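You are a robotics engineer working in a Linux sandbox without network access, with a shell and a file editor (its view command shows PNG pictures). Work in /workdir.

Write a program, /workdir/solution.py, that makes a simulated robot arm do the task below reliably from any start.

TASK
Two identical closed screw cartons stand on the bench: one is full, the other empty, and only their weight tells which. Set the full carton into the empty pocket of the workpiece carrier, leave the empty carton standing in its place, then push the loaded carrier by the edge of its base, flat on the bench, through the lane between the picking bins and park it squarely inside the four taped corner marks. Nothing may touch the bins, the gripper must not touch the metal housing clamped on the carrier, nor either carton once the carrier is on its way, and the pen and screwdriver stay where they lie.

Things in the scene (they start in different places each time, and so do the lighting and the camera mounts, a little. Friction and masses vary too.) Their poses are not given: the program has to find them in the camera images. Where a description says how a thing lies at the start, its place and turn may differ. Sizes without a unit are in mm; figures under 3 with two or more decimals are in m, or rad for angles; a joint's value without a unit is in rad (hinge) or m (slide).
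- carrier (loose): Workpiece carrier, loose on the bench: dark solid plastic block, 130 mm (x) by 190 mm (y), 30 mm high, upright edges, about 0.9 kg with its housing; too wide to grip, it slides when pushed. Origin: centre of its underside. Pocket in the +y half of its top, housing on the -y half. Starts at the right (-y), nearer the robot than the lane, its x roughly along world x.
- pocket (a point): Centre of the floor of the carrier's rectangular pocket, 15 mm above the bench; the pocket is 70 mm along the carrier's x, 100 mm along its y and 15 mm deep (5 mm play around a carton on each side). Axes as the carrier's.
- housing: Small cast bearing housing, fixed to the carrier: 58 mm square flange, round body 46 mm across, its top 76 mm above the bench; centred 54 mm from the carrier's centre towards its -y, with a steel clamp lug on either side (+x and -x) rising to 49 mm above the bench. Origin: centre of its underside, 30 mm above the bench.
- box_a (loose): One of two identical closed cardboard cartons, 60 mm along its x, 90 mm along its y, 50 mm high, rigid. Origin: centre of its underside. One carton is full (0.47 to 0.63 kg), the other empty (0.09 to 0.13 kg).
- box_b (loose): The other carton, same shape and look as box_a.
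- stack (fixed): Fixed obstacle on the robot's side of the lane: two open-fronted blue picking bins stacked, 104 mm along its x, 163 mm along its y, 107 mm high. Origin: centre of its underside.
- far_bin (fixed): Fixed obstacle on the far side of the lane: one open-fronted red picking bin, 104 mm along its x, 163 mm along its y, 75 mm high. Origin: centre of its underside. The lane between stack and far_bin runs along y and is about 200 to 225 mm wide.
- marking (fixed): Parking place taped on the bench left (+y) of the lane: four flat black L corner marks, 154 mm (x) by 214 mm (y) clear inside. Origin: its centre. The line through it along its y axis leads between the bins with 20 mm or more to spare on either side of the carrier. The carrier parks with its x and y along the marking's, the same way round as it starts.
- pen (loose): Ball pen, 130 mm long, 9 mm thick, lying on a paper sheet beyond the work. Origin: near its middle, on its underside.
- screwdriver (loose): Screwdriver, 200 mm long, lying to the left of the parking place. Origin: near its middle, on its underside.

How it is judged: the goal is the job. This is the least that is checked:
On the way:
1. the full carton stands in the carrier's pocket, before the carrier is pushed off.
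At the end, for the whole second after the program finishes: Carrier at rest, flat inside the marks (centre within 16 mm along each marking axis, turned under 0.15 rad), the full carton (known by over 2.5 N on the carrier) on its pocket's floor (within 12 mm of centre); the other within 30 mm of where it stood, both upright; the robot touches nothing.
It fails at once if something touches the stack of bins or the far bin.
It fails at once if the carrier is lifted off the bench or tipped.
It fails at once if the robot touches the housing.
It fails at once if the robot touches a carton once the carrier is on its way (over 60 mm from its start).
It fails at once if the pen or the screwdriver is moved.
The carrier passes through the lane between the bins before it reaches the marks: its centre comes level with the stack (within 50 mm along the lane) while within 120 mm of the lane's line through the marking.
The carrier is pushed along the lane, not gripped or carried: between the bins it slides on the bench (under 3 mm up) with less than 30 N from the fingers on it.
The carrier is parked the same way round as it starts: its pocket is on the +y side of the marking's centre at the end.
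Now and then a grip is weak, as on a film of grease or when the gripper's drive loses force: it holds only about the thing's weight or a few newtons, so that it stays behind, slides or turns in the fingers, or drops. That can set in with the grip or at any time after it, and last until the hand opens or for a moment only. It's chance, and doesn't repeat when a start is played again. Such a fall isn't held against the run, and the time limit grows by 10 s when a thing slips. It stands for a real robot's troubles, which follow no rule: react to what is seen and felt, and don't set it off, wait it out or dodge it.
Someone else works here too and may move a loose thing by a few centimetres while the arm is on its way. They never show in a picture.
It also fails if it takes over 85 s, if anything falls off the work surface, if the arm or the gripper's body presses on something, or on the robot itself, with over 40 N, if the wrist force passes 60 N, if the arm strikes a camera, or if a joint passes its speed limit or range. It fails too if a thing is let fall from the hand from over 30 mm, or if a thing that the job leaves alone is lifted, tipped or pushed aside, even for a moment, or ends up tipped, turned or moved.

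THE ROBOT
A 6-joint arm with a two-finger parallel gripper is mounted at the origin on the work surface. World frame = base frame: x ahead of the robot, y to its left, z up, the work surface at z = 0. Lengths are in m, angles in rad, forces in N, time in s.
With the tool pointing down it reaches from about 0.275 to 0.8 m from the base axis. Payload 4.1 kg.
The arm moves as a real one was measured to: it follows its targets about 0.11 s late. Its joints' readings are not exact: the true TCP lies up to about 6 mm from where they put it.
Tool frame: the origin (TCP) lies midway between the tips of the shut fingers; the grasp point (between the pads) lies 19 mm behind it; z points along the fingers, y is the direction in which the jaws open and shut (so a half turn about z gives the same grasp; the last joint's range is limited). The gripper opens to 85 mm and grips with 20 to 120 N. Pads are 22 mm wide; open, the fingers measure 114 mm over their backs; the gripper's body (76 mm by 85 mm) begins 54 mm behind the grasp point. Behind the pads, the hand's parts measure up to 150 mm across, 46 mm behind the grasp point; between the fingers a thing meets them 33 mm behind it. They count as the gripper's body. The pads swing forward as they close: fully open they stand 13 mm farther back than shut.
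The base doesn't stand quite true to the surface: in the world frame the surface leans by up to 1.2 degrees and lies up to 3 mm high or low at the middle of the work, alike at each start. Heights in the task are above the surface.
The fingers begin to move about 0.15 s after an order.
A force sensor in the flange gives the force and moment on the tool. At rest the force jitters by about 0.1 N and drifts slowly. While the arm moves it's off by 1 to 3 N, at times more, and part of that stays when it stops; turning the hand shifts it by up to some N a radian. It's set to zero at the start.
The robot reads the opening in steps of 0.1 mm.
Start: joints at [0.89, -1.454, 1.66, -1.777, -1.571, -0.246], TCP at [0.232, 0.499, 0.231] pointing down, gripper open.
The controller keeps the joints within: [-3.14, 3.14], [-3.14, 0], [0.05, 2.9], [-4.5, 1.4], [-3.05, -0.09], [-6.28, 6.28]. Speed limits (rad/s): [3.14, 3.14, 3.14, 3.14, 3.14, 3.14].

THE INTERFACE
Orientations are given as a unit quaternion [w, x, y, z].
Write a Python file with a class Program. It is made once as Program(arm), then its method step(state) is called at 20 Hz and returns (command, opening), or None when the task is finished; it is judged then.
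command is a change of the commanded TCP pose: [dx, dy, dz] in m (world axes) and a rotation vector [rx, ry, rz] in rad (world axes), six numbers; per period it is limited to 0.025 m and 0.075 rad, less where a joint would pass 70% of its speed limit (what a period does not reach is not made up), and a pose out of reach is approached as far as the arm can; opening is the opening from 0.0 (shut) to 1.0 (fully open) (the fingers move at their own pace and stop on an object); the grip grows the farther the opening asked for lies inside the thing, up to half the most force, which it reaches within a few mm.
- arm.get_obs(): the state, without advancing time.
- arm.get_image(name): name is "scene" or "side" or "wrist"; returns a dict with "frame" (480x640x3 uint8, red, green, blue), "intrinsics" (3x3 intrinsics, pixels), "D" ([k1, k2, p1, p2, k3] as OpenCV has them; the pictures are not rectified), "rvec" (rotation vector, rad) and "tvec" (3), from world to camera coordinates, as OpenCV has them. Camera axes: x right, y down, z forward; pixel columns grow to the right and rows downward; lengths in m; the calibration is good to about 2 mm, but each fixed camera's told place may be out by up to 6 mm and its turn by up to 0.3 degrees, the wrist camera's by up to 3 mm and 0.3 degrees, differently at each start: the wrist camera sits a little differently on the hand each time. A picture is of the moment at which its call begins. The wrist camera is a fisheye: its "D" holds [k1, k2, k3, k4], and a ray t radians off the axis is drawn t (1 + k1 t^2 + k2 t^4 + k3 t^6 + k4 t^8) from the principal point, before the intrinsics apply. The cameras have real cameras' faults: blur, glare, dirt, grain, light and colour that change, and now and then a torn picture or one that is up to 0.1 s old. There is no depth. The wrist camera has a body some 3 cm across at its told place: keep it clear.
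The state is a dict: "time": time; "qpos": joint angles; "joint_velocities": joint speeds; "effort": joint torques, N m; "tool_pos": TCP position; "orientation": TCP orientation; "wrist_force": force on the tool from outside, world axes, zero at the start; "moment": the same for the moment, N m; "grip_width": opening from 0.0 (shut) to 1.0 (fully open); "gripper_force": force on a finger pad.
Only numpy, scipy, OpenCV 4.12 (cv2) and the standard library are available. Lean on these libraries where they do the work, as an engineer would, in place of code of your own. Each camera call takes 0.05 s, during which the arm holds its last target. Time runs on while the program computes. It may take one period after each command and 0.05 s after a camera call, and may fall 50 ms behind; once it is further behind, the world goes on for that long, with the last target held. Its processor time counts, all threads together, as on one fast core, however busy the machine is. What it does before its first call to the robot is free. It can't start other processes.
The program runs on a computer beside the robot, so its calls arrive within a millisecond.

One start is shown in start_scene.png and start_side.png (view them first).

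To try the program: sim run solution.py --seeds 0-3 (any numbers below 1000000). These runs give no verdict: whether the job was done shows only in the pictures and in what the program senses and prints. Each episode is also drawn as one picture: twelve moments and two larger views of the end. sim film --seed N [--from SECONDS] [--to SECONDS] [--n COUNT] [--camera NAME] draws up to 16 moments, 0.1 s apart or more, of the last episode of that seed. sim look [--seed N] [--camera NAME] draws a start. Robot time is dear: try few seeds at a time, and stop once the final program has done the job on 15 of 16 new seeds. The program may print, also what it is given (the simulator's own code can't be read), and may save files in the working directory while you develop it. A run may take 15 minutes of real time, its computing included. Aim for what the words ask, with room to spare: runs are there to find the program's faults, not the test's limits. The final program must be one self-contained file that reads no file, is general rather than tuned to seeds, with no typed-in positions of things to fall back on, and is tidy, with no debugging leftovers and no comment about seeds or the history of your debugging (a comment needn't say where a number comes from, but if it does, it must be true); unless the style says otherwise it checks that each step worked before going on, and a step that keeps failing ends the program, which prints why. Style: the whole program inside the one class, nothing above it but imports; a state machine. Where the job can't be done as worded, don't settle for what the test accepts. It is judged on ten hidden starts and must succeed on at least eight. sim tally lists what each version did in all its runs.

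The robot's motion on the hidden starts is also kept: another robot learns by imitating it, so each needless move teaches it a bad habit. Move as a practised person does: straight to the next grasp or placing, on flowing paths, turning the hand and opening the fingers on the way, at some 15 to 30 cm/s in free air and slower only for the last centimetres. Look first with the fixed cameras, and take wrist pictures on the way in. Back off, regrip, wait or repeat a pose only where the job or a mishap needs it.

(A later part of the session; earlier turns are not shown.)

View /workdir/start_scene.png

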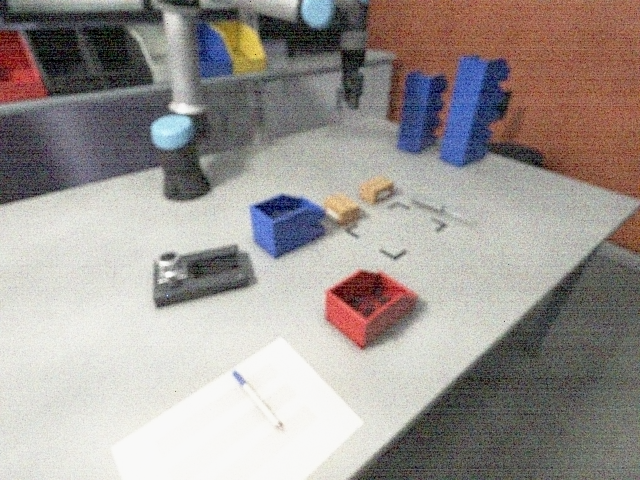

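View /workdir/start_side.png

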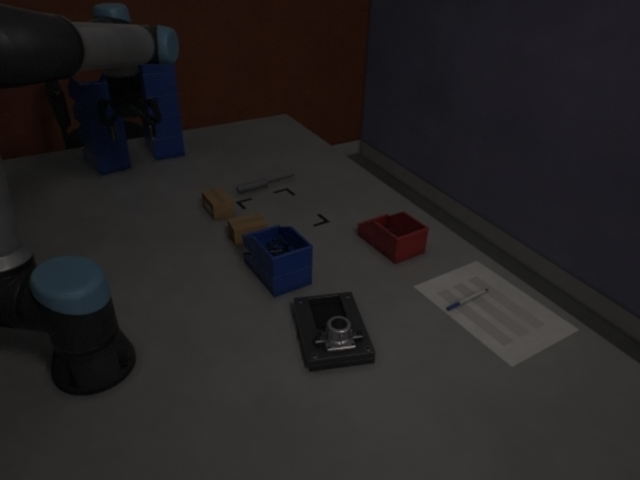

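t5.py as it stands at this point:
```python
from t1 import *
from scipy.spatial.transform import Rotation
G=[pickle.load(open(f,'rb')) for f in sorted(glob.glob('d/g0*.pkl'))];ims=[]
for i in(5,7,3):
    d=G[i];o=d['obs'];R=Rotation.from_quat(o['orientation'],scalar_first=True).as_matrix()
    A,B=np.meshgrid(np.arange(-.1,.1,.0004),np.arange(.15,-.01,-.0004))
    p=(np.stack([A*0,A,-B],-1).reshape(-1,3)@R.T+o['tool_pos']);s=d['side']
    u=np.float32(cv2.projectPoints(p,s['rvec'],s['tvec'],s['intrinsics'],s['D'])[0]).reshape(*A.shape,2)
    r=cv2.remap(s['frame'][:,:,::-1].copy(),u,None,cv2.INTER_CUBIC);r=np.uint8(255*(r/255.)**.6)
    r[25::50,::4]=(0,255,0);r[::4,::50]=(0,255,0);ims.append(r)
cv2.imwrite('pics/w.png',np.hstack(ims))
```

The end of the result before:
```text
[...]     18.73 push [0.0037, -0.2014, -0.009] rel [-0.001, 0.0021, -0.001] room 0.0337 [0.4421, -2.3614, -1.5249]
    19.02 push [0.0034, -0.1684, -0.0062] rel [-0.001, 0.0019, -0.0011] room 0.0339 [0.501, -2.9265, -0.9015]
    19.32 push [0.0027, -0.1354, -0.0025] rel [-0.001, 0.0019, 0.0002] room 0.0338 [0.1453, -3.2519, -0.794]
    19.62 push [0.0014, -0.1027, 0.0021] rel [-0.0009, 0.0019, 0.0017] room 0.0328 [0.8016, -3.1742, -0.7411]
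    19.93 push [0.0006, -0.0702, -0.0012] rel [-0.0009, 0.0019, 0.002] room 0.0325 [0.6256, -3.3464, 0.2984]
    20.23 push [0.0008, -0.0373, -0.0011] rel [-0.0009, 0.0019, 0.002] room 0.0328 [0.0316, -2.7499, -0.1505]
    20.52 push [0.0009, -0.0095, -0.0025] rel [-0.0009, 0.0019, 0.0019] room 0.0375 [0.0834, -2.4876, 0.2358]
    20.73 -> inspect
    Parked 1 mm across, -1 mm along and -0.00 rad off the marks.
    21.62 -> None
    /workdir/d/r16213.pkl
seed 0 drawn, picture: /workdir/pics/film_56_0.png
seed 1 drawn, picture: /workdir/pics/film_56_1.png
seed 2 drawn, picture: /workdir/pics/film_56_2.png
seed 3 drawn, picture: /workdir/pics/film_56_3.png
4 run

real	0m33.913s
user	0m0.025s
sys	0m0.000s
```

```bash
cd /workdir; awk '/^seed/{s=$2} {t=$1+0} (s=="0:"&&t>6)||(s=="1:"&&t>8&&t<16)||(s=="2:"&&t>0)' out.txt | cut -c1-170
cat > sh.py <<'E'
import sys,pickle,cv2,numpy as np
d=pickle.load(open(f'd/{sys.argv[1]}.pkl','rb'));a,b=map(float,sys.argv[2:4]);ims=[]
S=[s for s in d['shots'] if a<=s[1]['time']<=b]
S=S[::max(1,-(-len(S)//12))]
for n,o,s,st,g,p in S:
    im=np.uint8(255*(s['frame'][:,:,::-1]/255.)**.7).copy();cv2.putText(im,'%.2f %s'%(o['time'],st),(5,20),0,.7,(0,255,0),2);ims.append(im)
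while len(ims)%3: ims.append(ims[0]*0)
cv2.imwrite(sys.argv[4] if len(sys.argv)>4 else 'pics/w.png',np.vstack([np.hstack(ims[i:i+3]) for i in range(0,len(ims),3)]))
E
python3 sh.py r79713 8 11.4; python3 sh.py r33825 10.5 14 pics/w2.png
```

View /workdir/pics/w.png

View /workdir/pics/w2.png

View /workdir/pics/film_56_3.png

```text
    6.42 -> weigh
    6.82   grip [-0.0005, -0.001, 0.0068, -0.0205, -0.0132] share 0.97 slack 0.00033 w 0.6895 F 63.9795 7.6363
    7.52   sight marking [0.6319, 0.2747, -0.1264, -0.0015] share 1.00 slack 0.00114 z 0.0306
    7.52   grip [-0.0005, -0.0009, 0.0055, -0.0208, -0.011] share 0.94 slack 0.00033 w 0.6881 F 65.3805 -6.3096
    7.62 WEIGHT box_b 6.1684
    7.62 -> carry
    7.87   grip [-0.0018, -0.001, 0.0002, -0.0389, -0.0125] share 0.97 slack 0.00040 w 0.6729 F 64.769 -7.3053
    7.87   sight marking [0.6322, 0.2744, -0.127, -0.0018] share 1.00 slack 0.00122 z 0.0379
    7.97 -> recover
    7.97 -> None
    8.22   grip [-0.0003, 0.0024, 0.0004, -0.0192, -0.0602] share 0.79 slack 0.00033 w 0.6881 F 65.446 -5.8971
    8.32 WEIGHT box_a 5.9024
    8.32 -> carry
    8.57   grip [-0.0003, 0.0024, -0.0003, -0.0192, -0.0598] share 0.79 slack 0.00033 w 0.6881 F 65.6554 -9.864
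    8.92   grip [-0.0004, 0.0024, -0.0005, -0.0192, -0.0618] share 0.79 slack 0.00032 w 0.6881 F 65.7376 -5.9468
    9.27   grip [-0.0003, 0.0024, -0.0009, -0.0193, -0.0596] share 0.79 slack 0.00033 w 0.6881 F 65.7018 -6.8032
    9.27   sight marking [0.5818, 0.2264, 0.0778, -0.0048] share 1.00 slack 0.00344 z 0.0805
    9.62   grip [-0.0004, 0.0023, -0.0013, -0.0194, -0.0609] share 0.78 slack 0.00034 w 0.6881 F 65.6985 -5.4212
    9.62   sight marking [0.5819, 0.2262, 0.0753, -0.0004] share 0.85 slack 0.00034 z 0.0805
    9.97   grip [-0.0005, 0.0023, -0.0017, -0.0194, -0.0615] share 0.77 slack 0.00035 w 0.6881 F 65.6977 -6.8451
    9.97   sight marking [0.5824, 0.2263, 0.0638, -0.0017] share 0.96 slack 0.00025 z 0.0805
    10.32   grip [-0.0004, 0.0023, 0.0, -0.0189, -0.0624] share 0.82 slack 0.00035 w 0.6881 F 65.6978 -5.4132
    10.32   sight marking [0.5824, 0.2263, 0.0694, -0.0005] share 0.87 slack 0.00028 z 0.0804
    10.67   grip [0.0017, 0.0022, 0.0169, -0.0146, -0.1428] share 0.78 slack 0.00035 w 0.6881 F 65.6971 -5.7223
    10.67   sight marking [0.5825, 0.226, 0.0738, -0.0006] share 0.82 slack 0.00058 z 0.0805
    11.02   grip [0.005, -0.0025, 0.0194, -0.0128, -0.2528] share 0.73 slack 0.00047 w 0.6881 F 65.6991 -5.6578
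    11.37   grip [0.0019, 0.0021, 0.0006, -0.0077, -0.1804] share 0.51 slack 0.00059 w 0.6881 F 65.7019 -4.5294
    11.57   grip [0.0152, 0.0031, -0.0016, -0.0187, -0.0583] share 0.44 slack 0.00173 w 0.6881 F 65.7119 -6.5642
    11.57   sight carrier [0.4063, -0.2843, -0.084, 0.0003] share 0.91 slack 0.00152 z 0.0807
    11.77   grip [0.0061, 0.0034, -0.0112, -0.0165, -0.1429] share 0.72 slack 0.00035 w 0.6881 F 65.6967 -3.9715
    11.77   sight carrier [0.4065, -0.2734, -0.0823, -0.0004] share 0.74 slack 0.00094 z 0.0789
    11.97   grip [0.0041, 0.0034, -0.0111, -0.0168, -0.1541] share 0.77 slack 0.00035 w 0.6881 F 65.6971 -5.8403
    11.97   sight carrier [0.4051, -0.2848, -0.085, -0.0007] share 0.91 slack 0.00026 z 0.0665
    12.17   grip [0.0011, 0.0034, -0.0153, -0.0143, -0.176] share 0.78 slack 0.00036 w 0.6881 F 65.6971 -6.7571
    12.17   sight carrier [0.4048, -0.2851, -0.0874, -0.0008] share 0.90 slack 0.00026 z 0.0599
    12.37   grip [0.0007, 0.0028, 0.011, -0.014, -0.181] share 0.75 slack 0.00036 w 0.6881 F 65.7068 -5.8474
    12.37   sight carrier [0.4049, -0.2848, -0.0876, -0.0008] share 0.92 slack 0.00027 z 0.0586
    12.47 -> insert
    13.12 touch True 0.0134 [0.2926, 2.4491, 0.1892]
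    13.57 -> carry
    13.62   grip [0.0042, 0.0028, 0.01, -0.0149, -0.1592] share 0.78 slack 0.00033 w 0.6881 F 65.7278 -6.5323
    13.62   sight carrier [0.4051, -0.2854, -0.0874, -0.0009] share 0.93 slack 0.00026 z 0.0603
    13.82   grip [0.0039, 0.0031, 0.0056, -0.0171, -0.1589] share 0.70 slack 0.00037 w 0.6881 F 65.7141 -6.2704
    13.82   sight carrier [0.4051, -0.2855, -0.0877, -0.001] share 0.93 slack 0.00027 z 0.064
    13.92 -> insert
    14.67 touch True 0.0095 [-1.7432, 7.9132, 14.4098]
    15.12 -> carry
    15.17   grip [0.0072, 0.0029, 0.0072, -0.0151, -0.1398] share 0.79 slack 0.00033 w 0.6881 F 65.7114 -6.0098
    15.17   sight carrier [0.4059, -0.287, -0.0866, -0.0008] share 0.93 slack 0.00025 z 0.0589
    15.37   grip [0.0069, 0.003, 0.0066, -0.0164, -0.1407] share 0.70 slack 0.00036 w 0.6881 F 65.6901 -5.1681
    15.37   sight carrier [0.4059, -0.287, -0.087, -0.0009] share 0.93 slack 0.00026 z 0.0637
    15.47 -> insert
    15.82 touch True 0.025 [-0.3489, 4.194, 3.623]
    0.05 {'stack': [0.4267, -0.0371, -0.071], 'far_bin': [0.7458, -0.0422, -0.1237], 'carrier': [0.5798, -0.2803, 0.1839], 'box_a': [0.5319, 0.2774, 0.5428], 'box_b': [0.
    0.05 PARK [-0.045, 0.14] box_a
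    0.05 -> reach
    0.57   sight marking [0.5931, 0.1867, -0.0877, -0.0004] share 0.44 slack 0.00399 z 0.2345
    0.93   sight marking [0.5956, 0.1884, -0.0671, -0.0003] share 0.47 slack 0.00397 z 0.2192
    1.62   sight marking [0.5918, 0.186, -0.1179, -0.001] share 1.00 slack 0.00074 z 0.1604
    1.82   sight marking [0.5924, 0.1862, -0.1162, -0.0012] share 0.98 slack 0.00075 z 0.1439
    1.82   sight box_a [0.5285, 0.2689, 0.5067, -0.0015] share 0.87 slack 0.00051 z 0.1439
    2.02   sight marking [0.5921, 0.187, -0.1158, -0.0002] share 0.95 slack 0.00057 z 0.1271
    2.02   sight box_a [0.5289, 0.2693, 0.503, -0.0003] share 0.71 slack 0.00042 z 0.1271
    2.23   sight marking [0.5919, 0.188, -0.1089, -0.0009] share 1.00 slack 0.00038 z 0.1075
    2.23   sight box_a [0.5288, 0.2699, 0.5044, -0.0009] share 0.88 slack 0.00035 z 0.1075
    2.33 grasp {'along': np.float64(0.0), 'height': np.float64(0.019), 'opening': np.float64(0.96), 'room': np.float64(0.10654028810412558)}
    3.08 -> weigh
    3.48   grip [-0.0003, 0.0006, -0.0091, -0.0206, -0.0068] share 0.86 slack 0.00036 w 0.6895 F 64.4188 5.3918
    4.17   sight marking [0.5918, 0.1889, -0.1066, -0.0004] share 1.00 slack 0.00034 z 0.0309
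    4.17   grip [-0.0002, 0.0004, -0.0107, -0.0214, 0.0011] share 0.87 slack 0.00037 w 0.6895 F 64.3231 -1.0033
    4.28 WEIGHT box_a 1.5067
    4.28 -> put_back
    5.03 -> reach
    5.08   sight marking [0.5918, 0.1888, -0.1063, -0.0004] share 1.00 slack 0.00032 z 0.02
    5.42   sight marking [0.5923, 0.1888, -0.1067, 0.0009] share 1.00 slack 0.00042 z 0.0558
    5.78   sight marking [0.5927, 0.1887, -0.0939, -0.0029] share 0.96 slack 0.00056 z 0.0974
    5.97   sight marking [0.5928, 0.1881, -0.0926, -0.0027] share 1.00 slack 0.00071 z 0.1043
    5.97   sight box_b [0.4164, 0.4167, 0.5461, -0.0027] share 0.77 slack 0.00049 z 0.1043
    6.17   sight marking [0.5921, 0.1875, -0.0965, -0.0024] share 1.00 slack 0.00170 z 0.1097
    6.17   sight box_b [0.4166, 0.4163, 0.5502, -0.0007] share 0.78 slack 0.00042 z 0.1097
    6.33 grasp {'along': np.float64(0.0), 'height': np.float64(0.019), 'opening': np.float64(0.96), 'room': np.float64(0.10062832924504928)}
    7.08 -> weigh
    7.47   grip [-0.001, 0.0002, -0.0224, -0.0209, -0.0173] share 0.94 slack 0.00034 w 0.6895 F 64.909 6.5814
    8.18   grip [-0.001, 0.0001, -0.0226, -0.0213, -0.0129] share 0.97 slack 0.00034 w 0.6881 F 65.4017 -5.8581
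    8.28 WEIGHT box_b 6.0955
    8.28 -> carry
    8.53   grip [-0.001, 0.0001, -0.0215, -0.0212, -0.0138] share 0.97 slack 0.00034 w 0.6881 F 65.6103 -10.0187
    8.88   grip [-0.0082, 0.0003, -0.0539, -0.0305, -0.2115] share 0.51 slack 0.00129 w 0.6881 F 65.7983 -6.1543
    9.22   grip [-0.001, 0.0001, -0.0235, -0.02, -0.0599] share 0.82 slack 0.00037 w 0.6881 F 65.7364 -8.0523
    9.22   sight marking [0.5929, 0.1865, -0.1046, 0.0005] share 1.00 slack 0.00063 z 0.0805
    9.57   grip [-0.0082, 0.0003, -0.0118, -0.0143, -0.2286] share 0.85 slack 0.00052 w 0.6881 F 65.7367 -6.5593
    9.57   sight marking [0.5946, 0.187, -0.1138, -0.0015] share 0.92 slack 0.00048 z 0.0805
    9.93   grip [-0.0084, 0.0005, -0.0126, -0.0152, -0.2283] share 0.85 slack 0.00046 w 0.6881 F 65.7364 -5.7269
    9.93   sight marking [0.5949, 0.1871, -0.1056, -0.0011] share 1.00 slack 0.00059 z 0.0805
    10.28   grip [-0.0081, 0.0002, -0.012, -0.014, -0.2276] share 0.85 slack 0.00051 w 0.6881 F 65.7367 -6.1259
    10.28   sight marking [0.5968, 0.1871, -0.1129, -0.001] share 0.76 slack 0.00028 z 0.0805
    10.62   grip [-0.0082, 0.0002, -0.0122, -0.0144, -0.227] share 0.83 slack 0.00051 w 0.6881 F 65.7387 -6.3115
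    10.62   sight marking [0.5963, 0.1848, -0.1031, -0.001] share 0.80 slack 0.00115 z 0.0805
    10.88   grip [-0.0082, 0.0002, -0.0119, -0.0144, -0.2274] share 0.85 slack 0.00050 w 0.6881 F 65.7372 -5.6982
    10.88   low score carrier 0.0181
    11.07   grip [-0.0082, 0.0003, -0.0117, -0.0145, -0.227] share 0.77 slack 0.00050 w 0.6881 F 65.7354 -4.4408
    11.07   sight carrier [0.608, -0.2369, 0.0754, 0.0] share 0.20 slack 0.00065 z 0.0805
    11.28   grip [-0.008, 0.0003, -0.011, -0.0137, -0.2272] share 0.78 slack 0.00043 w 0.6881 F 65.7444 -3.2501
    11.28   sight carrier [0.5764, -0.2826, -0.0447, 0.0] share 0.22 slack 0.00036 z 0.0768
    11.47   grip [-0.0079, 0.0005, -0.018, -0.013, -0.2282] share 0.83 slack 0.00043 w 0.6881 F 65.7423 -6.3858
    11.47   sight carrier [0.5866, -0.297, 0.0962, -0.0017] share 0.50 slack 0.00037 z 0.0645
    11.68   grip [-0.0081, 0.0007, -0.0272, -0.0121, -0.2304] share 0.85 slack 0.00041 w 0.6881 F 65.7355 -5.9089
    11.68   sight carrier [0.5842, -0.2965, 0.0917, 0.0016] share 0.60 slack 0.00032 z 0.0624
    11.88   grip [-0.0076, 0.0003, -0.0137, -0.012, -0.2293] share 0.86 slack 0.00043 w 0.6881 F 65.7356 -5.8407
    11.88   sight carrier [0.5843, -0.2966, 0.0941, 0.002] share 0.55 slack 0.00034 z 0.0624
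    12.07   grip [-0.008, 0.0005, -0.0157, -0.0135, -0.2292] share 0.78 slack 0.00045 w 0.6881 F 65.7352 -6.1772
    12.07   sight carrier [0.5843, -0.2966, 0.0945, 0.0019] share 0.60 slack 0.00033 z 0.0624
    12.28   grip [-0.008, 0.0004, -0.0151, -0.0134, -0.2288] share 0.79 slack 0.00044 w 0.6881 F 65.7359 -5.9126
    12.28   sight carrier [0.5844, -0.2966, 0.0946, 0.002] share 0.57 slack 0.00033 z 0.0624
    12.28 -> recover
    12.28 -> None
```

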